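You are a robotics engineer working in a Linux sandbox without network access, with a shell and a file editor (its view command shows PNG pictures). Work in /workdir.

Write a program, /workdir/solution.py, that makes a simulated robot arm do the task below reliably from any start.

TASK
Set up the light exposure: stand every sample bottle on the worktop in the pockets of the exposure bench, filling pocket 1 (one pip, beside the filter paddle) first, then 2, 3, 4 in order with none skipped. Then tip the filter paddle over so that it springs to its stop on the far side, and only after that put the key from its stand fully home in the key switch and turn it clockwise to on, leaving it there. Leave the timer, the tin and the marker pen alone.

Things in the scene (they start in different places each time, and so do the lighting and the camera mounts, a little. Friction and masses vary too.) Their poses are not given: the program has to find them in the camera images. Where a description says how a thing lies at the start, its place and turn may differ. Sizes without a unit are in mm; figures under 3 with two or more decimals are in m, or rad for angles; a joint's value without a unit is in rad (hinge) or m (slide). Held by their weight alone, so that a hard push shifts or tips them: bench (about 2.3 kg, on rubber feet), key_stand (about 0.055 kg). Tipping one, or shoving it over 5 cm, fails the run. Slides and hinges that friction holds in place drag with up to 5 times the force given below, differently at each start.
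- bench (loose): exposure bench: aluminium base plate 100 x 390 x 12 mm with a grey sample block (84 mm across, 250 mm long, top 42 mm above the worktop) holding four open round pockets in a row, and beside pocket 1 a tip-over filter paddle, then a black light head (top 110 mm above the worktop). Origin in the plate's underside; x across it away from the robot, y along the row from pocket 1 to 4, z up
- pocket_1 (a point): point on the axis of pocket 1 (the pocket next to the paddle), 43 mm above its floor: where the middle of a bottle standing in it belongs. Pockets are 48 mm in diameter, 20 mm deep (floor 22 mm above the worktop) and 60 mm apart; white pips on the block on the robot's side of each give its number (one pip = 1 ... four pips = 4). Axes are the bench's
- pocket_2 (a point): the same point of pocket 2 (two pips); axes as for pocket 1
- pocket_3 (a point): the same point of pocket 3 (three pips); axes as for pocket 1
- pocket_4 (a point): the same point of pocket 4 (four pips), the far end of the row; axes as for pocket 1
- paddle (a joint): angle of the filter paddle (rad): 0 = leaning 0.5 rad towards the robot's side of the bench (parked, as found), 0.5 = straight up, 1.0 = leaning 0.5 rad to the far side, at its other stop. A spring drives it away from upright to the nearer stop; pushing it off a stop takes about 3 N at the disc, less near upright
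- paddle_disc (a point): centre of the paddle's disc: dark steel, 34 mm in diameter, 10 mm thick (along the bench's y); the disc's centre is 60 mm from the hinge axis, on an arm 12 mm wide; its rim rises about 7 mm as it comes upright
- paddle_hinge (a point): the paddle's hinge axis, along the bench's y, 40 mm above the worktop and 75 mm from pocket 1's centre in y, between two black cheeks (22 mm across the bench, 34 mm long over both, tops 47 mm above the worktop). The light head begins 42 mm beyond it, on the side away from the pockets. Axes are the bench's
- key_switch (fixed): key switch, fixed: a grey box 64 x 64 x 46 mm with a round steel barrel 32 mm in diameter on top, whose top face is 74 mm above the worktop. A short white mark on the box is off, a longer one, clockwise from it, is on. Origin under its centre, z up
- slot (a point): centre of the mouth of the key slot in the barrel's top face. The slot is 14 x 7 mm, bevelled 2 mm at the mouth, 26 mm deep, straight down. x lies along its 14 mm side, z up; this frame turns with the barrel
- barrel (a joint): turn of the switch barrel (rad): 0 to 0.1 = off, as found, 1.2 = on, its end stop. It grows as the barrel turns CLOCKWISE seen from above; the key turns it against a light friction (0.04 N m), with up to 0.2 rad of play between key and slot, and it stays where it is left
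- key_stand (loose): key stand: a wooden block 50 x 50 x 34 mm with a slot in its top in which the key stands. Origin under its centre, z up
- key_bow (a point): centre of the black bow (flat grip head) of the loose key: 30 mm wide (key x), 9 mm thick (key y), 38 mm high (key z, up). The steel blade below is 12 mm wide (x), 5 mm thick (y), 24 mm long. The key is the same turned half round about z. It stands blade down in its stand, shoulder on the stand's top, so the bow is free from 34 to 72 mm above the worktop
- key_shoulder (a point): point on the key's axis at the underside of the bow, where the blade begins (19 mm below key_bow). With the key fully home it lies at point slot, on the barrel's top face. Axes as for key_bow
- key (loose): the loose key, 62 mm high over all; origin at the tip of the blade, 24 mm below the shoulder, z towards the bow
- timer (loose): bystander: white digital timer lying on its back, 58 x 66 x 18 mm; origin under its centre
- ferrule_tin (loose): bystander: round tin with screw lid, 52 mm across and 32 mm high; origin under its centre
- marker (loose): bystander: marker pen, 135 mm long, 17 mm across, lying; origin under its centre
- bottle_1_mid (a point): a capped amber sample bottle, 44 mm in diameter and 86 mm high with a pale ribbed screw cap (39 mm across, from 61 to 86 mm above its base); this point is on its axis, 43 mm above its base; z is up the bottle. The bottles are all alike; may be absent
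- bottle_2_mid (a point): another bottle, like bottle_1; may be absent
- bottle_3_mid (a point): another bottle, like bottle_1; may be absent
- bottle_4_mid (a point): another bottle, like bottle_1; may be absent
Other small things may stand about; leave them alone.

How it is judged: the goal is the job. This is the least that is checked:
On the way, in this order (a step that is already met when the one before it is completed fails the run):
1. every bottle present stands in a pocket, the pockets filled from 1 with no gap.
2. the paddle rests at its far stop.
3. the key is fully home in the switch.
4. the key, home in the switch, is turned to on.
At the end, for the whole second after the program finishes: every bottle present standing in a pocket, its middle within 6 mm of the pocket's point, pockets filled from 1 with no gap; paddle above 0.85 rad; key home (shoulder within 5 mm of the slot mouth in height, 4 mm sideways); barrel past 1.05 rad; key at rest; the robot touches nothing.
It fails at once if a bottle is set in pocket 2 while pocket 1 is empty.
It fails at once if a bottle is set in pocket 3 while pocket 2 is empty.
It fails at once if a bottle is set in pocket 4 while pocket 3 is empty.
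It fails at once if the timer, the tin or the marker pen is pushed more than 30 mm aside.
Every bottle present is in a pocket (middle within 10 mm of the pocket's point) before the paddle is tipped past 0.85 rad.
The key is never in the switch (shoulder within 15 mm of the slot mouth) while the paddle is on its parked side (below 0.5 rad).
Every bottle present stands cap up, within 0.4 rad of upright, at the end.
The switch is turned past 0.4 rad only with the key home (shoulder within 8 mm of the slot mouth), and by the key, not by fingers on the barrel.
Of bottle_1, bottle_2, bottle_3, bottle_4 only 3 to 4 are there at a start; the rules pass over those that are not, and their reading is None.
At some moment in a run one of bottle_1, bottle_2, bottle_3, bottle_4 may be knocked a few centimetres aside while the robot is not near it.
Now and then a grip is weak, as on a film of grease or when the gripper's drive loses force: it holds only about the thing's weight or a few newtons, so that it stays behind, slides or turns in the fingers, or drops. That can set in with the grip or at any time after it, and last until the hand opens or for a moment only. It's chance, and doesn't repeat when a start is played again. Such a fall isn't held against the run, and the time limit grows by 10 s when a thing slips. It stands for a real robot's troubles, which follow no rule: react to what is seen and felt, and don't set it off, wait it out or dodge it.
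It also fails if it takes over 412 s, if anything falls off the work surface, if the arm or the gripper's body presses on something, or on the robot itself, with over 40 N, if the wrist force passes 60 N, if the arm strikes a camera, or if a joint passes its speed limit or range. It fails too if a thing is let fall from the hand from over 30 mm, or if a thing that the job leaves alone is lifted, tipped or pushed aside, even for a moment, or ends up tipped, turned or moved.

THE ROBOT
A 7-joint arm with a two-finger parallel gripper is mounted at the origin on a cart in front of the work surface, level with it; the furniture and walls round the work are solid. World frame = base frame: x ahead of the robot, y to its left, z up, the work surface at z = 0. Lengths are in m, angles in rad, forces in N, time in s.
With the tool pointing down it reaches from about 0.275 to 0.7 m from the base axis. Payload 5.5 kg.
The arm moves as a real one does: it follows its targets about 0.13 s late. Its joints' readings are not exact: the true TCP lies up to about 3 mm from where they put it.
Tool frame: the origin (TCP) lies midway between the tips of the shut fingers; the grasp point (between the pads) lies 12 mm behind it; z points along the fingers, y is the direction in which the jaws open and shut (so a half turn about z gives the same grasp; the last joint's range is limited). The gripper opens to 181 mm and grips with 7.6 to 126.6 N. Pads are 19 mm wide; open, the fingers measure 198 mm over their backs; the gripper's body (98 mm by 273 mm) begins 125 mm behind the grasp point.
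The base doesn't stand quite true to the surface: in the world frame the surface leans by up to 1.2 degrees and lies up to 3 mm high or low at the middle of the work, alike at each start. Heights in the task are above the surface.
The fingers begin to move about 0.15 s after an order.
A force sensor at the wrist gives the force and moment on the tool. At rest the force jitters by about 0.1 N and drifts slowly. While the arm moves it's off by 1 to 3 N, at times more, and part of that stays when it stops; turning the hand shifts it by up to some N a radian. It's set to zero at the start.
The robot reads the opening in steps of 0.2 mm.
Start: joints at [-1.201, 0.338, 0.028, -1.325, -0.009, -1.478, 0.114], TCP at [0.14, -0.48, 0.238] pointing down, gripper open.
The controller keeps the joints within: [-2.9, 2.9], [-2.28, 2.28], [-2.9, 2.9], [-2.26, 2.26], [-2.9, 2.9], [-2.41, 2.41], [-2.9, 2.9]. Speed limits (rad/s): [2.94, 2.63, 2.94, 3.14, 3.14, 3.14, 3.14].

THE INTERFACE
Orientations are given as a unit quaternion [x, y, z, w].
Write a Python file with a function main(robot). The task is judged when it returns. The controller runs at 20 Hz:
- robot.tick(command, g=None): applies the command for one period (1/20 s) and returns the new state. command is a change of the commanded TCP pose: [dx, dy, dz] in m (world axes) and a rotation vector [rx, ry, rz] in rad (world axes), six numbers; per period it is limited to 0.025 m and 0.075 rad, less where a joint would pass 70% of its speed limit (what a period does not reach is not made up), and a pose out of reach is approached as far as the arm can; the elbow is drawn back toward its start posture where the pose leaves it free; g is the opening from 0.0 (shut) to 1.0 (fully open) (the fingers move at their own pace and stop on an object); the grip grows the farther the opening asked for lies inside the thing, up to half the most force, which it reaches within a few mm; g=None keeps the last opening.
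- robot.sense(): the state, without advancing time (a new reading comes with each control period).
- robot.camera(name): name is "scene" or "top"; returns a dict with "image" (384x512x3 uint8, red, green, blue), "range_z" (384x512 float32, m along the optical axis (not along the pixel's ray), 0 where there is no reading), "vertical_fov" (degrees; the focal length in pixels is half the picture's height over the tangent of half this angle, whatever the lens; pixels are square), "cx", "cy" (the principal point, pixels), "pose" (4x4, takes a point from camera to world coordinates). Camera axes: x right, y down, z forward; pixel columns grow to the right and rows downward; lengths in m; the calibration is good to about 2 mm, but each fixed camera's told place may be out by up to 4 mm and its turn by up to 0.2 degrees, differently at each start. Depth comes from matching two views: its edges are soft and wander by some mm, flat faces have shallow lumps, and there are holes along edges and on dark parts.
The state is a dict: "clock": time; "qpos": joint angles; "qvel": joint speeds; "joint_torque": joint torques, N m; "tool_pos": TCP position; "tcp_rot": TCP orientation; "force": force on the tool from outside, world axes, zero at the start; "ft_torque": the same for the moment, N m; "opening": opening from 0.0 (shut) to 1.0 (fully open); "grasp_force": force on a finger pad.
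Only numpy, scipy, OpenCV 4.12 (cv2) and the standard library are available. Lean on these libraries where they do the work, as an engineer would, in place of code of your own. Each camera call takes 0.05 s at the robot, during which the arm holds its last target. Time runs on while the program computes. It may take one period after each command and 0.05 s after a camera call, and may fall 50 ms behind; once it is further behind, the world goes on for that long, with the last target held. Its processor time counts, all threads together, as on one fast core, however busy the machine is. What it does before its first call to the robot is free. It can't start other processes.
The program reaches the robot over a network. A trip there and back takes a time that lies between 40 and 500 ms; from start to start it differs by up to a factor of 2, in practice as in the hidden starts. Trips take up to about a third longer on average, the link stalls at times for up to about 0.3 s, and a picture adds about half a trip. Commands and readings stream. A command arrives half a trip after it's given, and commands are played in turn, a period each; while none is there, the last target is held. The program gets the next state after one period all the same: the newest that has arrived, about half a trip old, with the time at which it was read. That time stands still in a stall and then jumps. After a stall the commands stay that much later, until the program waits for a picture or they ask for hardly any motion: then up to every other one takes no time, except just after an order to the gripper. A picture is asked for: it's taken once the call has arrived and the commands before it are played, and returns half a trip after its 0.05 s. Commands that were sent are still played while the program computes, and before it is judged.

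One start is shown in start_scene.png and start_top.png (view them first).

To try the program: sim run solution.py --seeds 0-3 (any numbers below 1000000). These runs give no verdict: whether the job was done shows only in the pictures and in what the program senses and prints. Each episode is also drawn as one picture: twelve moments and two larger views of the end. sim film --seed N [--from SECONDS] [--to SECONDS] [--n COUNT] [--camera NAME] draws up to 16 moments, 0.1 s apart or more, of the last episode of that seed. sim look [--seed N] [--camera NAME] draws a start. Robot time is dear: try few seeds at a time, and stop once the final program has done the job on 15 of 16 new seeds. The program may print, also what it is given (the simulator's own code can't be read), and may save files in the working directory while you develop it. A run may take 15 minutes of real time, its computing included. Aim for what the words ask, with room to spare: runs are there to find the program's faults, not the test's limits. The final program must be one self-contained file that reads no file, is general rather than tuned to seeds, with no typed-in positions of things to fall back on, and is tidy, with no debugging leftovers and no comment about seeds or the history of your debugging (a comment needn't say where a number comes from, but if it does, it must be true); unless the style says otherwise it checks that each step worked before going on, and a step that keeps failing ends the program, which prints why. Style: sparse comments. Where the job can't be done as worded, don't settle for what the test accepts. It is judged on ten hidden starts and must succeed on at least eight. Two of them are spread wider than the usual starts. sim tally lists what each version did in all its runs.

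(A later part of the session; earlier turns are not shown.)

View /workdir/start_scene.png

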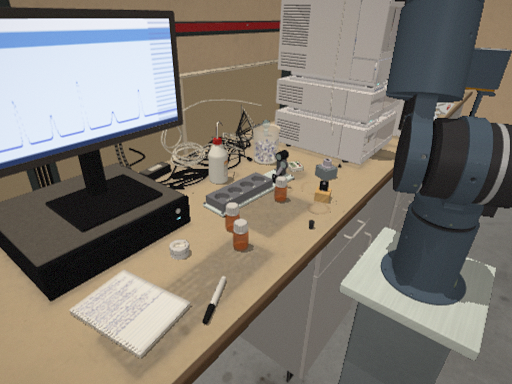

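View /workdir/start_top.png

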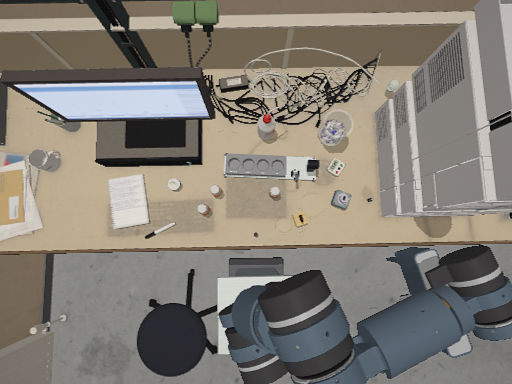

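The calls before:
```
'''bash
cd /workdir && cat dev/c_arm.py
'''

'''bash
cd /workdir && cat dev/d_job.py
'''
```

```text


# ---------------------------------------------------------------- clearance

# A hand pose is (x, y, z, yaw, lean): the TCP, the heading of the tool's x axis, and how far the hand
# leans towards that heading, turning about the line of the jaws.

def orientation(pose):
    return Rotation.from_euler("ZYX", [pose[3], pose[4], np.pi])


def hand_pose(point, yaw, lean=0.0):
    return np.array([*point, yaw, lean])


def raised(pose, z):
    return np.array([pose[0], pose[1], z, pose[3], pose[4]])


def between(a, b, shares):
    """Poses on the way from a to b, swinging round the robot's base."""
    ends = [np.array([np.hypot(p[0], p[1]), np.arctan2(p[1], p[0]), *p[2:]]) for p in (a, b)]
    way = ends[0] + np.outer(shares, ends[1] - ends[0])
    way[:, :2] = way[:, :1] * np.c_[np.cos(way[:, 1]), np.sin(way[:, 1])]
    return way


def lattice(xs, ys, zs, margin):
    points = np.stack(np.meshgrid(xs, ys, zs), -1).reshape(-1, 3)
    return np.c_[points, np.full(len(points), margin)]


def hand_points(opening):
    """Points on the hand in the tool frame, each with the room that it needs."""
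    parts = [lattice(np.linspace(-0.034, 0.034, 4), np.linspace(-0.137, 0.137, 15), (-0.14, -0.2, -0.262), 0.01),
             lattice([-0.068], (-0.025, 0, 0.025), (-0.135, -0.19), 0.01),
             lattice((-0.03, 0.03), (-0.03, 0.03), (-0.33, -0.4), 0.01)]
    for back, width, thick in ((0.0, 0.0095, 0.009), (0.025, 0.011, 0.012), (0.06, 0.013, 0.016),
                               (0.1, 0.02, 0.025), (0.125, 0.03, 0.045)):
        ys = np.outer((-1, 1), opening / 2 + np.array([0.0, thick]))
        parts.append(lattice((-width, 0, width), ys, [-back], 0.002))
    return np.vstack(parts)


def wrist_points(pose, tool, slack):
    """Points inside the wrist and forearm with the elbow up, or None where the arm cannot take the pose."""
    upper, fore = 0.431, 0.353
    centre = pose[:3] - 0.456 * tool[:, 2]
    line = centre - 0.322 * UP
    span = np.linalg.norm(line)
    if not 0.37 - 0.05 * slack < span < 0.77 or np.hypot(*centre[:2]) < 0.2:
        return None
    pitch = np.arcsin(line[2] / span) - np.arccos((span ** 2 + fore ** 2 - upper ** 2) / (2 * span * fore))
    forearm = np.cos(pitch) * heading(np.arctan2(line[1], line[0])) + np.sin(pitch) * UP
    if not 0.3 - slack < np.arccos(forearm @ tool[:, 2]) < 2.2 + 0.5 * slack:
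        return None
    axis = np.cross(forearm, tool[:, 2])
    axis /= np.linalg.norm(axis)
    last_joint = np.arctan2(-axis @ tool[:, 0], -axis @ tool[:, 1])
    if abs(last_joint) > 2.35 + slack:
        return None
    offsets = np.array([(0.01, 0), (0.05, 0), (0.09, 0), (0.12, 0), (0.06, -0.08), (0.06, -0.16)])
    return centre + offsets @ (axis, forearm)


class Obstacles:
    """Sideways distance to the nearest thing, level by level."""
    LEVELS = np.r_[np.arange(0.012, 0.14, 0.006), np.arange(0.14, 0.8, 0.03)]
    AMPLE = 0.02

    def __init__(self, heights, ignore=False):
        heights = ndimage.median_filter(heights, 3)
        robot = (GRID_X < 0.27) | ((GRID_X < 0.34) & ((heights > 0.14) | (GRID_Y < -0.42)))
        heights[ignore | robot] = 0.0
        heights[heights > 0.145] += 0.06  # thin tops do not show in the depth picture
        self.room = np.array([cv2.distanceTransform((heights < z).astype(np.uint8), cv2.DIST_L2, 5)
                              for z in self.LEVELS]).clip(0, 1000) * CELL

    def around(self, points):
        i, j = np.clip(np.rint((points[:, :2] - GRID[0, 0]) / CELL).astype(int), 0, np.subtract(GRID_X.shape, 1)).T
        level = (np.searchsorted(self.LEVELS, points[:, 2] - 0.006) - 1).clip(0)
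        return np.minimum(self.room[level, i, j] - CELL / 2, np.hypot(points[:, 0], points[:, 1]) - 0.15)

    def clearance(self, pose, hand, slack=0.0):
        """Room to spare for the hand and wrist, up to AMPLE; negative if there is none."""
        tool = orientation(pose).as_matrix()
        wrist = wrist_points(pose, tool, slack)
        if wrist is None:
            return -1.0
        points = pose[:3] + hand[:, :3] @ tool.T
        above_worktop = min(points[hand[:, 2] < -0.05, 2].min() - 0.01, wrist[:, 2].min() - 0.09)
        return min((self.around(points) - hand[:, 3]).min(), self.around(wrist - 0.05 * UP).min() - 0.07,
                   above_worktop, self.AMPLE)

    def route(self, start, goal, hand, via=()):
        """The roomiest of a few ways from start to goal, and its clearance."""
        def drawn_in(pose):
            return pose * np.r_[[min(1.0, 0.42 / np.hypot(*pose[:2]))] * 2, 1, 1, 0]

        ways = [*([stop, goal] for stop in via), [goal], [drawn_in(start), goal], [drawn_in(goal), goal],
                [drawn_in(start), drawn_in(goal), goal]]
        enough = min(self.clearance(start, hand, 0.2), self.clearance(goal, hand, 0.2), 0.012) - 0.002
        scored = []
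        for way in ways:
            poses = np.vstack([between(a, b, np.linspace(0, 1, 3 + int(travel_time(a, b, 0.015, 0.12))))
                               for a, b in zip([start] + way, way)])
            scored.append((way, min(self.clearance(pose, hand, 0.2) for pose in poses)))
            if scored[-1][1] >= enough:
                break
        return max(scored, key=lambda item: item[1])


def travel_time(a, b, speed, turn_speed):
    length = np.linalg.norm(np.diff(between(a, b, np.linspace(0, 1, 5))[:, :3], axis=0), axis=1).sum()
    swing = np.arctan2(b[1], b[0]) - np.arctan2(a[1], a[0])
    turn = max(abs(b[3] - a[3]), 0.8 * abs(b[3] - a[3] - swing), 3.5 * abs(b[4] - a[4]))
    return max(length / speed, turn / turn_speed)


# ---------------------------------------------------------------- the arm

PERIOD, STROKE = 0.05, 0.181
SENSOR_BACK = 0.276  # from the TCP to the force sensor
GRIP_RATE = 28000.0  # N of grip for each m that the opening asked for lies inside the thing
LIGHT_GRIP = 14.0  # a thing held so slides in the fingers well before the wrist's force limit
FIRM_GRIP = 50.0


class Arm:
    """Streams commands and keeps the target pose. A command shows in the readings up to a second later."""

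    def __init__(self, robot, level):
        self.robot, self.level = robot, level
        self.read(robot.sense())
        self.rebase()
        self.asked = self.light = self.opening
        self.holding = self.hurried = False
        self.stale = self.slack = 0

    def read(self, state):
        self.state = state
        yaw, lean, _ = (self.level * Rotation.from_quat(state["tcp_rot"])).as_euler("ZYX")
        self.pose = hand_pose(self.level.apply(state["tool_pos"] - MIDDLE) + MIDDLE, yaw, lean)
        self.wrench = self.level.apply([state["force"], state["ft_torque"]]).ravel()
        self.opening = state["opening"] * STROKE
        self.squeeze = state["grasp_force"]

    def rebase(self):
        """Takes the pose of the resting arm as its target."""
        self.target = self.pose.copy()
        self.attitude = self.level * Rotation.from_quat(self.state["tcp_rot"])

    def step(self, target=None):
        change = np.zeros((2, 3))
        if target is not None:
            attitude = orientation(target)
            change = np.array([target[:3] - self.target[:3], (attitude * self.attitude.inv()).as_rotvec()])
            self.target, self.attitude = target.copy(), attitude
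        clock = self.state["clock"]
        self.read(self.robot.tick(self.level.inv().apply(change).ravel(), float(np.clip(self.asked / STROKE, 0, 1))))
        self.stale = self.stale + 1 if self.state["clock"] == clock else 0
        self.hurried |= abs(self.state["qvel"]).max() > 1.7
        self.slack = self.slack + 1 if self.holding and self.squeeze < 0.15 else 0
        if self.slack > 5:
            self.holding = False
            raise Setback("it slipped from the fingers")

    @property
    def stalled(self):
        return self.stale > 1

    def wait(self, seconds):
        """Holds still for this long on the robot's clock; returns the mean wrench."""
        end, wrenches = self.state["clock"] + seconds, []
        while self.state["clock"] < end:
            self.step()
            wrenches.append(self.wrench)
        return np.mean(wrenches, 0)

    def error(self):
        error = self.target - self.pose
        error[3] = wrap(error[3])
        return error

    def settle(self, tolerance=0.002):
        """Waits for the arm to arrive, and makes up any motion that the controller has cut short."""
        self.hurried = False
        for _ in range(12):
            before = self.pose
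            self.wait(0.15)
            error = abs(self.error())
            resting = abs(self.pose - before)[:3].max() < tolerance / 2
            if resting and error[:3].max() < tolerance and error[3:].max() < 0.02:
                return
        log("UNSETTLED", error * 1000)
        if resting and (error[:3].max() > 0.008 or error[3:].max() > 0.03):
            goal, missing = self.target, self.error()
            self.rebase()
            self.target[3] = goal[3] - missing[3]
            self.move(goal, 0.05)
            self.wait(1.0)

    def move(self, goal, speed=0.35, turn_speed=1.1, limit=25.0):
        start, usual = self.target.copy(), self.wrench[:3].copy()
        if abs(goal - start).max() < 1e-5:
            return
        steps = int((travel_time(start, goal, speed, turn_speed) * 1.5 + 0.4) / PERIOD)
        t = np.arange(1, steps + 1) / steps
        for pose in between(start, goal, t * t * (3 - 2 * t)):
            self.step(pose)
            usual += 0.03 * (self.wrench[:3] - usual)
            if np.linalg.norm(self.wrench[:3] - usual) > limit:
                self.move(start, speed, limit=np.inf)
                raise Setback("the hand ran into something")
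        if self.hurried:
            self.settle()

    def nudge(self, shift, speed=0.04):
        self.move(self.target + np.r_[shift, 0.0, 0.0], speed, limit=np.inf)

    def rise(self, z, speed=0.05):
        self.move(raised(self.target, z), speed, limit=np.inf)

    def jaws(self, opening, speed=0.04):
        """Opens or shuts the fingers gently and waits for them."""
        self.holding = False
        while self.asked != opening:
            self.asked = np.clip(opening, self.asked - speed * PERIOD, self.asked + speed * PERIOD)
            self.step()
        for _ in range(20):
            self.step()
            if abs(self.opening - opening) < 0.0015:
                break

    def grip(self, width):
        self.jaws(width - 0.001, 0.025)
        self.wait(0.5)
        for _ in range(4):
            if abs(self.squeeze - LIGHT_GRIP) < 4.0:
                break
            self.asked += 0.9 * (self.squeeze - LIGHT_GRIP) / GRIP_RATE
            self.wait(1.0)
        log("grip", self.opening, self.squeeze, self.asked)
        if self.squeeze < 0.5 * LIGHT_GRIP or abs(self.opening - width) > 0.003:
            self.jaws(max(width, self.opening) + 0.016)
            raise Setback("the grip did not take")
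        self.holding, self.light = True, self.asked

    def hold(self, force):
        self.asked = self.light - (force - LIGHT_GRIP) / GRIP_RATE

    def lower(self, stages, rest, limit=3.0):
        """Lowers the hand in stages (z, speed) until it is held up. Returns the height of the touch, or None."""
        heights = [self.target[2]]
        for z, speed in stages:
            heights += list(np.arange(heights[-1], z, -speed * PERIOD)[1:])
        for z in heights + heights[-1:] * 14:
            while True:
                self.step(None if self.stalled else raised(self.target, z))
                if self.wrench[2] - rest[2] > limit:
                    return self.pose[2]
                if self.target[2] == z:
                    break
        return None

    def enter(self, mouth, floor, rest):
        """Lowers a held thing into a hole, slowly and gripped firmly at the mouth so that a miss leaves it straight."""
        for grip, stages in ((LIGHT_GRIP, [(mouth + 0.002, 0.01)]), (FIRM_GRIP, [(mouth - 0.003, 0.0014)]),
                             (LIGHT_GRIP, [(floor + 0.004, 0.008), (floor - 0.008, 0.003)])):
            self.hold(grip)
            touch = self.lower(stages, rest)
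            if touch is not None:
                return touch
        return None

    def feel_along(self, direction, distance):
        """Creeps sideways until something is met. Returns the TCP at the touch, or None."""
        self.wait(0.5)
        rest, start, gone = self.wait(0.4), self.target, 0.0
        for _ in range(int(distance / (0.0015 * PERIOD)) + 30):
            gone = min(distance, gone + (0.0 if self.stalled else 0.0015 * PERIOD))
            self.step(start + np.r_[gone * direction, 0.0, 0.0])
            if (rest - self.wrench)[:3] @ direction > 2.0:
                return self.pose[:3]
        return None

    def contact(self, rest, depth):
        """Force on a held thing, and where it acts in the level plane this far below the TCP."""
        self.wait(0.4)
        change = self.wait(0.3) - rest
        lever = SENSOR_BACK * orientation(self.pose).apply(UP) - depth * UP
        moment = change[3:] - np.cross(lever, change[:3])
        return change[:3], np.array([-moment[1], moment[0], 0.0]) / max(change[2], 1.0)
```

```text


# ---------------------------------------------------------------- the job

LEANS = (0.0, 0.2, -0.2, 0.4, -0.4)
CAP_GRIP = 0.069  # height of the fingertips above the bottle's base
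BOW_GRIP = 0.012  # and above the key's shoulder
KEY_TURN = 1.2 + 0.2  # the barrel's travel and the key's play
SLOT_OFF = 0.05  # the barrel's likely turn as found
BOW_SIDES = (0.009, 0.03)  # between the jaws when gripped by its faces, by its edges
# (x from the hinge, z) of the fingertips, which climb with the disc's rim so that friction cannot lock the paddle.
# The second stroke starts above the switch's height.
PADDLE_STROKES = (((-0.068, 0.064), (-0.042, 0.09), (-0.012, 0.091)),
                  ((-0.064, 0.085), (-0.047, 0.101), (-0.01, 0.097)))


def yaws_at(point, step=0.15):
    return np.arctan2(point[1], point[0]) + np.arange(-2.4, 2.41, step)


def square_yaws(point, yaw):
    """(hand yaw, side) for the grips square to a thing of this yaw; side 1 has the jaws along its x."""
    options = [(yaw + quarter * np.pi / 2, quarter % 2) for quarter in range(-5, 6)]
    return [option for option in options if abs(option[0] - np.arctan2(point[1], point[0])) < 2.5]


def righting_grips(point, yaw, lean, tilt):
    """For a thing tilted towards yaw: the hand poses with this lean, and the lean that then stands it upright."""
    return [(hand_pose(point, hand_yaw, sign * lean), sign * (lean - tilt))
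            for hand_yaw, side in square_yaws(point, yaw) if side == 0
            for sign in [np.sign(np.cos(hand_yaw - yaw))]]


def with_load(hand, lean, radius, below):
    """The hand's points with those of an upright thing whose foot is this far below the TCP."""
    foot = orientation(hand_pose(UP, 0.0, lean)).inv().apply(np.vstack([circle(radius, -below, n=8), -below * UP]))
    return np.vstack([hand, np.c_[foot, np.full(len(foot), 0.006)]])


def choose(options, what):
    """The best of (clearance, cost, choice); cost is weighed in m of clearance."""
    options = [option for option in options if option[0] > -0.003]
    if not options:
        raise Failure(f"there is no room for the hand to {what}")
    best = max(options, key=lambda option: option[0] - option[1] + 5 * min(option[0] - 0.004, 0.0))
    log("choose", what, *best)
    return best[2]


class Job:
    def __init__(self, robot):
        self.robot = robot
        self.offset = np.zeros(3)
        self.scene_frames, self.top_frames = self.pictures("scene", 1), self.pictures("top", 3)
        slope = (View(self.scene_frames).slope + View(self.top_frames).slope) / 2
        self.level = Rotation.align_vectors([UP], [np.r_[-slope, 1.0]])[0]
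        self.arm = Arm(robot, self.level)
        self.develop()
        self.bench = find_bench(self.top, self.heights, [False] * 4)
        self.switch = find_switch(self.top, self.heights, self.off_bench())
        self.pocket_error = np.zeros(3)
        self.count = self.alarms = self.key_side = 0
        self.bare = self.before_key = None
        log("bench", self.bench, "switch", self.switch, "slope", slope)

    def run(self):
        self.persist(self.feel_for_switch, 2, "finding the switch by touch")
        self.persist(self.count_bottles, 3, "counting the bottles")
        for _ in range(8):
            if self.persist(self.load_bottle, 5, "putting a bottle in its pocket"):
                break
        else:
            raise Failure("the pockets could not be filled")
        self.persist(self.tip_paddle, 3, "tipping the paddle")
        self.persist(self.switch_on, 4, "switching on")

    def persist(self, step, tries, what):
        for attempt in range(1, tries + 1):
            try:
                return step()
            except Setback as setback:
                if self.arm.holding:
                    raise Failure(f"{what}: {setback}") from None
                print(f"{what}, try {attempt}: {setback}")
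                log("setback")
                self.look()
        raise Failure(f"{what} failed {tries} times")

    # ---- looking

    def pictures(self, camera, count):
        return [self.robot.camera(camera) for _ in range(count)]

    def develop(self):
        self.scene = View(self.scene_frames, self.level)
        self.top = View(self.top_frames, self.level, self.offset)
        self.heights = self.top.height_map()
        self.obstacles = Obstacles(self.heights)

    def look(self):
        bearing = -1.25
        yaw = np.clip(self.arm.target[3], bearing - 1.2, bearing + 1.8)
        self.travel(hand_pose(0.38 * heading(bearing) + 0.18 * UP, yaw), self.arm.asked)
        self.arm.settle(0.005)
        self.scene_frames, self.top_frames = self.pictures("scene", 1), self.pictures("top", 2)
        self.develop()

    def off_bench(self):
        x, y = local(self.bench, GRID)
        return WORK & ~box(x, y + 0.06, 0.12, 0.41)

    def pockets(self):
        return placed(self.bench, [(0.0, y, POCKET_FLOOR) for y in POCKET_Y])

    def seated(self):
        return seated_bottles(self.heights, self.pockets())

    def loose_bottles(self):
        x, y = local(self.bench, GRID)
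        allowed = WORK & ~near(self.switch, 0.035) & ~box(x + 0.04, y - HINGE_Y, 0.09, 0.03)
        allowed &= ~box(x, y + 0.22, 0.08, 0.09) & ((x < 0.05) | (GRID_X < 0.63))
        for pocket, full in zip(self.pockets(), self.seated()):
            allowed &= ~near(pocket, 0.03 * full)
        return find_upright_bottles(self.top, self.heights, allowed)

    # ---- moving

    def route(self, goal, heights, hand, obstacles, speed, via=(), opening=None):
        """Up, then across at the lowest of the heights that has room, to above goal."""
        arm, routes = self.arm, []
        for z in heights:
            start = raised(arm.target, z)
            way, room = obstacles.route(start, raised(goal, max(z, goal[2])), hand, [raised(v, z) for v in via])
            routes.append((start, way, room))
            if room > 0.004:
                break
        start, way, room = max(routes, key=lambda route: route[2])
        log("travel", start[2], len(way), room)
        if room < -0.008:
            raise Failure("there is no free way for the hand")
        arm.rise(start[2], min(speed, 0.15))
        if opening is not None:
            arm.asked = opening
        for pose in way:
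            arm.move(pose, speed)

    def travel(self, goal, opening, heights=(0.15, 0.2, 0.26)):
        self.route(goal, heights, hand_points(opening), self.obstacles, 0.35, opening=opening)

    def reach(self, goal, opening, heights=(0.15, 0.2, 0.26)):
        self.travel(goal, opening, heights)
        self.descend(goal)

    def descend(self, goal):
        self.arm.move(goal, 0.1)
        self.arm.settle(0.001)

    def without(self, point, radius):
        return Obstacles(self.heights, near(point, radius))

    # ---- calibration

    def feel_for_switch(self):
        """Shuts the fingers on the barrel until one touches, two ways, which ties the camera to the arm."""
        arm, opening = self.arm, 0.062
        obstacles, hand = self.without(self.switch, 0.05), hand_points(opening)
        centre = at(self.switch, BARREL_TOP - 0.008)
        poses = [hand_pose(centre, yaw, lean) for yaw in yaws_at(centre) for lean in LEANS]
        poses = [(obstacles.clearance(pose, hand), pose) for pose in poses]
        pair = choose([(min(room_a, room_b), 0.015 * abs(np.cos(a[3] - b[3])) + 0.015 * (abs(a[4]) + abs(b[4]))
                        + 0.001 * (abs(a[3] - arm.target[3]) + abs(a[3] - b[3])), (a, b))
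                       for room_a, a in poses for room_b, b in poses
                       if min(room_a, room_b) > -0.003 and abs(np.sin(a[3] - b[3])) > 0.6], "feel the barrel")
        lines, places = [], []
        for pose in pair:
            self.reach(pose, opening, (0.1, 0.15) if lines else (0.15, 0.2))
            rest = arm.wait(0.4)
            while arm.squeeze < 0.8 and arm.asked > 0.028:
                arm.asked -= 0.0 if arm.stalled else 0.005 * PERIOD
                arm.step()
            line, gap, touched = heading(arm.pose[3] + np.pi / 2)[:2], arm.opening / 2 - BARREL_R, arm.pose[:2]
            side = np.sign((arm.wait(0.3) - rest)[:2] @ line)
            arm.jaws(opening, 0.1)
            if not -0.001 < gap < 0.0145:
                raise Setback("the barrel was not felt")
            lines.append(line)
            places.append(touched @ line + side * gap)
        shift = at(np.linalg.solve(lines, places) - self.switch[:2], 0.0)
        log("offset", shift * 1000)
        self.offset, self.switch, self.bench = self.offset + shift, self.switch + shift, self.bench + shift
        self.develop()

    # ---- bottles

    def count_bottles(self):
        bottles = self.loose_bottles()
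        self.count = len(bottles)
        if self.count not in (3, 4):
            raise Setback(f"{self.count} bottles were seen")
        self.bare = np.where(np.any([near(bottle, 0.04) for bottle in bottles], 0), 0.0, self.heights)

    def load_bottle(self):
        """Deals with the next bottle. Returns whether all were in their pockets already."""
        seated, loose = self.seated(), self.loose_bottles()
        self.count = max(self.count, min(sum(seated) + len(loose), 4))
        if all(seated[:self.count]):
            return True
        allowed = (GRID_X > 0.26) & (self.bare < 0.06)
        for bottle in [*loose, *self.pockets()[seated]]:
            allowed &= ~near(bottle, 0.033)
        missing = sum(seated) + len(loose) < self.count
        fallen = missing and find_fallen_bottle(self.top, self.heights, self.bare, allowed)
        log("fallen", fallen)
        if fallen and (not loose or box(*local(self.bench, fallen[0]), 0.16, 0.32)):
            self.stand_bottle_up(*fallen, allowed)
        elif loose:
            self.transfer_bottle(seated.index(False), loose)
        else:
            raise Setback("a bottle is missing or in the wrong pocket")
        return False

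    def transfer_bottle(self, index, loose):
        pocket = self.pockets()[index]
        porch = pocket - 0.09 * heading(self.bench[2])
        base = min(loose, key=lambda bottle: np.linalg.norm(bottle - porch) - 10 * bottle[2])
        obstacles = self.without(base, 0.027)
        pick, place = self.plan_transfer(base, pocket + self.pocket_error, obstacles)

        arm = self.arm
        self.travel(pick, 0.066)
        arm.move(raised(pick, pick[2] + 0.05), 0.15)
        now = View(self.pictures("scene", 1), self.level)
        if self.alarms < 3 and any(has_moved(self.scene, now, bottle) for bottle in loose):
            self.alarms += 1
            raise Setback("a bottle has moved")
        self.alarms = 0
        self.descend(pick)
        arm.grip(2 * CAP_R)
        hand = with_load(hand_points(2 * CAP_R), pick[4], BOTTLE_R, CAP_GRIP - 0.004)
        heights = CAP_GRIP + np.array([0.064, 0.11, 0.135])
        try:
            self.route(place, heights, hand, obstacles, 0.14, [np.r_[porch, place[3:]]])
            self.seat_bottle(place)
        except Setback:
            if arm.holding:
                self.route(pick, heights, hand, obstacles, 0.14)
                self.set_down(pick, 2 * CAP_R)
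            raise
        self.pocket_error += 0.6 * at(arm.target - place, 0.0)
        arm.jaws(0.054)
        self.look()
        if not self.seated()[index]:
            raise Setback("the bottle is not seen in its pocket")

    def plan_transfer(self, base, target, obstacles):
        options = []
        for lean in LEANS:
            ends = [[(obstacles.clearance(pose, hand), pose)
                     for pose in (hand_pose(point + CAP_GRIP * UP, yaw, lean) for yaw in yaws_at(point, 0.2))]
                    for point, hand in ((base, hand_points(0.066)), (target, hand_points(0.054)))]
            options += [(min(room_a, room_b),
                         0.025 * abs(lean) + 0.004 * abs(a[3] - b[3]) + 0.001 * abs(a[3] - self.arm.target[3]), (a, b))
                        for room_a, a in ends[0] for room_b, b in ends[1]]
        return choose(options, "move a bottle")

    def seat_bottle(self, place):
        """Lowers the bottle into the pocket; where it lands on the rim, the moment shows the way in."""
        arm = self.arm
        rim = place[2] + BLOCK_TOP - POCKET_FLOOR
        for _ in range(6):
            arm.move(raised(arm.target, min(arm.target[2], rim + 0.02)), 0.1)
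            arm.settle(0.001)
            rest = arm.wait(0.4)
            for _ in range(4):
                touch = arm.enter(rim + 0.0005, place[2], rest)
                log("bottle touch", touch and (touch - place[2]) * 1000, (arm.pose - place) * 1000)
                if touch is None or touch < place[2] + 0.006:
                    return
                force, point = arm.contact(rest, CAP_GRIP)
                log("rim", force, point * 1000)
                if force[2] > 2.0:
                    break
            if touch < rim - 0.005:  # it has slid down in the fingers and stands on the floor
                return
            arm.rise(touch + 0.012)
            arm.nudge(-0.0023 * point / np.linalg.norm(point))
        raise Setback("the bottle would not go in")

    def set_down(self, pose, width):
        arm = self.arm
        arm.hold(LIGHT_GRIP)
        arm.move(raised(pose, pose[2] + 0.02), 0.08)
        arm.settle()
        arm.lower([(pose[2] - 0.015, 0.004)], arm.wait(0.4))
        arm.jaws(width + 0.02, 0.02)

    def stand_bottle_up(self, middle, yaw, tilt, allowed):
        """Picks up a fallen bottle with the hand leaning one way, and stands it on a free spot leaning the other."""
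        x, y = local((*middle[:2], yaw), GRID)
        others = np.where(box(x, y, 0.06 + 0.05 * np.sin(tilt), 0.064) & allowed, self.bare, self.heights)
        obstacles = Obstacles(others)
        along = 0.0 if tilt > 0.9 else 0.03
        width = 2 * (CAP_R if along else BOTTLE_R)
        held, hand = middle + along * tilted_axis(yaw, tilt), hand_points(width + 0.022)
        room = cv2.distanceTransform((ndimage.uniform_filter(self.heights, 3) < 0.009).astype(np.uint8), cv2.DIST_L2, 5)
        free = np.where(WORK & (GRID_X > 0.36) & (GRID_X < 0.55) & (abs(GRID_Y) < 0.3), room * CELL, 0.0)
        spots = []
        while len(spots) < 5 and free.max() > 0.035:
            spots.append(GRID[np.unravel_index(free.argmax(), free.shape)])
            free[near(spots[-1], 0.06)] = 0.0

        def gripping(pose):
            return pose + np.r_[0.007 * orientation(pose).apply(UP), 0.0, 0.0]

        options = []
        for share in (0.2, 0.35, 0.5, 0.65, 0.8):
            for pick, upright in righting_grips(held, yaw, share * tilt, tilt):
                pick = gripping(pick)
                room = obstacles.clearance(pick, hand)
                places = [gripping(hand_pose(at(spot, BOTTLE_H / 2 + along), turn, upright))
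                          for spot in spots for turn in yaws_at(spot, 0.4) if room > -0.003]
                for place in places:
                    cost = 0.02 * abs(share - 0.5) + 0.002 * abs(place[3] - pick[3])
                    options.append((min(room, obstacles.clearance(place, hand)), cost, (pick, place)))
        pick, place = choose(options, "pick up the fallen bottle")
        self.reach(pick, width + 0.022)
        self.arm.grip(width)
        self.route(place, (0.17, 0.22), hand_points(width), obstacles, 0.12)
        self.set_down(place, width)
        self.look()

    # ---- paddle

    def tip_paddle(self):
        """Pushes the disc with the shut fingers until it is well past upright; the spring does the rest."""
        self.bench = find_bench(self.top, self.heights, [i < self.count for i in range(4)])
        log("bench", self.bench)
        x, y = local(self.bench, GRID)
        obstacles, hand = Obstacles(self.heights, box(x - HINGE_X, y - HINGE_Y, 0.12, 0.04)), hand_points(0.0)
        options = []
        for rank, stroke in enumerate(PADDLE_STROKES):
            points = placed(self.bench, [(HINGE_X + x, HINGE_Y, z) for x, z in stroke])
            for yaw, side in square_yaws(points[0], self.bench[2]):
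                way = [hand_pose(point, yaw) for point in points]
                cost = 0.025 * rank + 0.003 * side + 0.001 * abs(yaw - self.arm.target[3])
                options.append((min(obstacles.clearance(pose, hand) for pose in way), cost, way))
        way = choose(options, "tip the paddle")
        self.reach(way[0], 0.0)
        for pose in way[1:]:
            self.arm.move(pose, 0.02, limit=10.0)
        self.look()
        if not paddle_is_over(self.top, self.heights, self.bench):
            raise Setback("the paddle is not at its far stop")

    # ---- key

    def switch_on(self):
        yaw = self.before_key and key_in_switch(self.top, self.switch)
        self.before_key = self.before_key or self.top
        if yaw is None:
            self.insert_key()
            turned = SLOT_OFF
        else:
            turned = np.clip(wrap(self.switch[2] - yaw - 0.7, np.pi) + 0.7, SLOT_OFF, KEY_TURN - 0.3)
        self.turn_key(turned)
        self.look()
        yaw = key_in_switch(self.top, self.switch)
        if yaw is None or abs(wrap(self.switch[2] - KEY_TURN + 0.1 - yaw, np.pi)) > 0.4:
            raise Setback("the key is not seen turned to on")

    def sweep(self, pose, side, angle, obstacles):
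        """How far the hand can turn clockwise from pose, up to angle, and its least clearance on the way."""
        hand = hand_points(BOW_SIDES[side] + 0.016)
        reached, least = 0.0, obstacles.clearance(pose, hand)
        for turn in np.linspace(0.0, angle, 31)[1:]:
            room = obstacles.clearance(pose - (0, 0, 0, turn, 0), hand)
            if min(room, least) < 0.0:
                break
            reached, least = turn, min(least, room)
        return reached, least

    def insert_key(self):
        """Takes the key from its stand and pushes it home."""
        stand = find_stand(self.top, self.heights, self.off_bench() & ~near(self.switch, 0.05))
        log("stand", stand)
        if stand is None:
            self.insert_fallen_key()
            return
        obstacles = Obstacles(self.heights, near(stand, 0.042) | near(self.switch, 0.05))
        options = []
        for lean in LEANS:
            for yaw, side in square_yaws(self.switch, self.switch[2] - SLOT_OFF):
                place = hand_pose(at(self.switch, BARREL_TOP + BOW_GRIP), yaw, lean)
                reached, room = self.sweep(place, side, KEY_TURN + 0.15, obstacles)
                cost = 0.02 * abs(lean) + 0.001 * side + 0.008 * (reached < KEY_TURN + 0.1)
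                hand = hand_points(BOW_SIDES[side] + 0.024)
                for pick in (hand_pose(at(stand, STAND_TOP + BOW_GRIP), pick_yaw, lean)
                             for pick_yaw, pick_side in square_yaws(stand, stand[2]) if pick_side == side):
                    options.append((min(room, obstacles.clearance(pick, hand), 0.01),
                                    cost + 0.001 * abs(pick[3] - yaw), (pick, place, side)))
        pick, place, self.key_side = choose(options, "move the key")
        arm, width = self.arm, BOW_SIDES[self.key_side]
        self.reach(pick, width + 0.024)
        arm.grip(width)
        arm.nudge((BLADE + 0.006) * UP)
        hand = with_load(hand_points(width), pick[4], 0.012, BOW_GRIP + BLADE)
        heights = place[2] + BLADE + np.array([0.018, 0.06])
        self.route(place, heights, hand, obstacles, 0.1)
        self.seat_key(place, obstacles)

    def insert_fallen_key(self):
        """Picks the key off the worktop by the edges of its bow and raises it by leaning the hand.

        What tilt is left is taken out by pressing the blade against the barrel's side.
        """
        bow = find_lying_key(self.top, self.heights, self.before_key, WORK)
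        if bow is None:
            raise Setback("the key is not seen in its stand, in the switch or flat on the worktop")
        around_key, obstacles = Obstacles(self.heights, self.heights < 0.018), self.without(self.switch, 0.05)
        width, pivot = BOW_SIDES[1], at(bow, BOW_SIDES[0] / 2)
        hand, options = hand_points(width + 0.02), []
        for lean, swing in [(a, a + b) for a in (0.15, 0.3, 0.45, 0.6) for b in (0.3, 0.45, 0.6, 0.75) if a + b > 0.7]:
            tips = placed(bow, (-0.01 * lean, 0.0, 0.0095 * np.sin(lean)))  # a pad's corner is on the worktop
            for pick, raised_lean in righting_grips(tips, bow[2], lean, swing):
                room = around_key.clearance(pick, hand)
                for yaw in (yaw for yaw, side in square_yaws(self.switch, self.switch[2] - SLOT_OFF) if side == 1):
                    place = hand_pose(at(self.switch, BARREL_TOP + BOW_H / 2), yaw, raised_lean)
                    place[:3] += (orientation(place) * orientation(pick).inv()).apply(tips - pivot)
                    outward = np.r_[np.sign(pick[4]) * heading(yaw), 0.0, 0.0]
                    rooms = [obstacles.clearance(place + d * outward, hand) for d in (0.0, 0.06)]
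                    options.append((min(room, *rooms), -0.015 * swing, (pick, place, outward, np.pi / 2 - swing)))
        pick, place, outward, tilt = choose(options, "pick up the fallen key")

        arm, self.key_side = self.arm, 1
        self.reach(raised(pick, pick[2] + 0.02), width + 0.02)
        arm.move(raised(pick, pick[2] + 0.007), 0.008)
        arm.settle()
        if arm.lower([(pick[2] - 0.007, 0.0007)], arm.wait(0.5), 2.0) is None:
            raise Setback("the worktop was not felt")
        log("table", (arm.pose - pick) * 1000)
        arm.rise(arm.pose[2] + 0.001)
        arm.grip(width)
        straight = raised(place, place[2] + BLADE - 0.012) + (BARREL_R + 0.0025) * outward
        beside = straight + (0.008 + (BLADE + BOW_H / 2) * np.sin(tilt)) * outward
        self.route(beside, (0.16, 0.2), hand_points(width), obstacles, 0.14)
        arm.move(beside, 0.06)
        arm.move(straight, 0.012)
        arm.wait(0.5)
        arm.nudge(0.005 * outward[:3])
        arm.rise(place[2] + BLADE + 0.018)
        self.seat_key(place, obstacles)
        arm.jaws(width + 0.018)

    def seat_key(self, place, obstacles):
        """Lowers the key into the slot. After a miss, the blade is felt against the barrel to aim it anew."""
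        arm = self.arm
        for _ in range(3):
            mouth = place[2] + BLADE
            arm.move(raised(place, arm.target[2]), 0.05)
            arm.move(raised(place, min(arm.target[2], mouth + 0.018)), 0.1)
            arm.settle(0.001)
            rest = arm.wait(0.6)
            for _ in range(3):
                touch = arm.enter(mouth, place[2], rest)
                log("key touch", touch and (touch - place[2]) * 1000, (arm.pose - place) * 1000, arm.wrench - rest)
                if touch is None or touch < mouth - 0.008:
                    arm.lower([(place[2] - 0.004, 0.003)], rest, 12.0)
                    log("home", (arm.pose - place) * 1000, arm.wrench - rest)
                    if arm.pose[2] > place[2] + 0.004:  # stuck, or low in the fingers: let it drop home
                        arm.jaws(BOW_SIDES[self.key_side] + 0.018)
                    return
                if arm.contact(rest, 0.0)[0][2] > 2.0:
                    break
            place = self.aim_key(raised(place, touch), obstacles) - (0, 0, BLADE, 0, 0)
        raise Failure("the key would not go into the slot")

    def aim_key(self, pose, obstacles):
        """Corrects pose, which has the blade's tip level with the barrel's top, to lie over the slot.

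        The blade is brought only as far as a straight key would touch, if need be from both sides,
        so that a key that is loose in the fingers is set straight and not pushed over.
        """
        arm, hand = self.arm, hand_points(BOW_SIDES[self.key_side])
        for quarter, margin in ((0, 0.009), (1, 0.005)):
            reach = BARREL_R + (0.006, 0.0025)[(quarter + self.key_side) % 2]
            across = heading(pose[3] + quarter * np.pi / 2)
            shift = np.zeros(3)
            for outward in (across, -across):
                beside = pose + np.r_[(reach + margin) * outward, 0.0, 0.0]
                if obstacles.clearance(beside, hand) < -0.006:
                    continue
                arm.rise(pose[2] + 0.012)
                arm.hold(LIGHT_GRIP)
                arm.move(raised(beside, arm.target[2]), 0.05)
                arm.settle()
                if arm.lower([(pose[2] - 0.009, 0.007)], arm.wait(0.3)) is not None:
                    shift = margin * outward
                    break
                arm.hold(FIRM_GRIP)
                touched = arm.feel_along(-outward, margin + 0.001)
                arm.nudge(0.005 * outward)
                if touched is not None:
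                    shift = ((touched - pose[:3]) @ outward - reach) * outward
                    break
            log("aim", outward, shift * 1000)
            pose = pose + np.r_[shift, 0.0, 0.0]
        arm.rise(pose[2] + 0.014)
        return pose

    def turn_key(self, turned):
        """Turns the key until it is felt at the stop, taking a new grip where the hand runs out of room."""
        arm, obstacles = self.arm, self.without(self.switch, 0.05)
        centre, most = at(self.switch, BARREL_TOP + BOW_GRIP), KEY_TURN + 0.32
        for _ in range(4):
            if arm.holding:
                arm.rise(arm.pose[2] + 0.0015)
            else:
                options = []
                for yaw, side in square_yaws(centre, self.switch[2] - turned):
                    for pose in (hand_pose(centre, yaw, lean) for lean in (*LEANS, 0.5, -0.5)):
                        reached, room = self.sweep(pose, side, most - turned, obstacles)
                        cost = 0.01 * abs(pose[4]) + 0.001 * side - 0.03 * reached
                        options.append((min(room, 0.008), cost, (pose, side)))
                pose, self.key_side = choose(options, "turn the key")
                self.reach(pose, BOW_SIDES[self.key_side] + 0.018, (0.135, 0.16, 0.2))
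                arm.grip(BOW_SIDES[self.key_side])
            angle = self.sweep(arm.target, self.key_side, most - turned, obstacles)[0]
            stopped = self.twist(angle, KEY_TURN - 0.15 - turned)
            arm.holding = False
            arm.move(arm.target + (0, 0, 0, 0.08, 0), turn_speed=0.3, limit=np.inf)
            arm.jaws(BOW_SIDES[self.key_side] + 0.018)
            if stopped:
                return
            if turned + angle > most - 0.001:
                raise Setback("the stop of the switch was not felt")
            turned = min(turned + angle - 0.06, KEY_TURN - 0.25)
        raise Setback("the hand has no room to turn the key")

    def twist(self, angle, free):
        """Turns the hand clockwise about the barrel, slowly beyond free. Returns whether it met the stop."""
        arm = self.arm
        start, squeeze, turn, torques, late = arm.target.copy(), arm.squeeze, 0.0, [], 0
        radius = at(start[:2] - self.switch[:2], start[2])
        trace = []  # DBG
        while late < 20:
            if not arm.stalled:
                turn = min(angle, turn + np.clip(min(0.08 + 2 * turn, free - turn), 0.08, 0.25) * PERIOD)
                late += turn == angle
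            arm.step(hand_pose(placed((*self.switch[:2], -turn), radius), start[3] - turn, start[4]))
            sensor = arm.pose[:3] - SENSOR_BACK * orientation(arm.pose).apply(UP) - at(self.switch, 0.0)
            torques.append(arm.wrench[5] + np.cross(sensor, arm.wrench[:3])[2])
            rise = np.median(torques[-4:]) - np.percentile(torques[-50:], 20)
            trace.append([wrap(start[3] - arm.pose[3]), rise, arm.squeeze, *arm.wrench[:3]])  # DBG
            blocked = rise > 0.3 + 0.3 * abs(start[4]) or arm.squeeze > squeeze + 14.0
            if blocked and wrap(start[3] - arm.pose[3]) > free:
                break
        log("twist", angle, free, late, "\n", np.array(trace[::-10][::-1]).T.round(2))
        return late < 20


def main(robot):
    try:
        Job(robot).run()
    except Failure as failure:
        print(f"Stopped: {failure}")
    else:
        print("Done: bottles in, paddle over, key on.")
```

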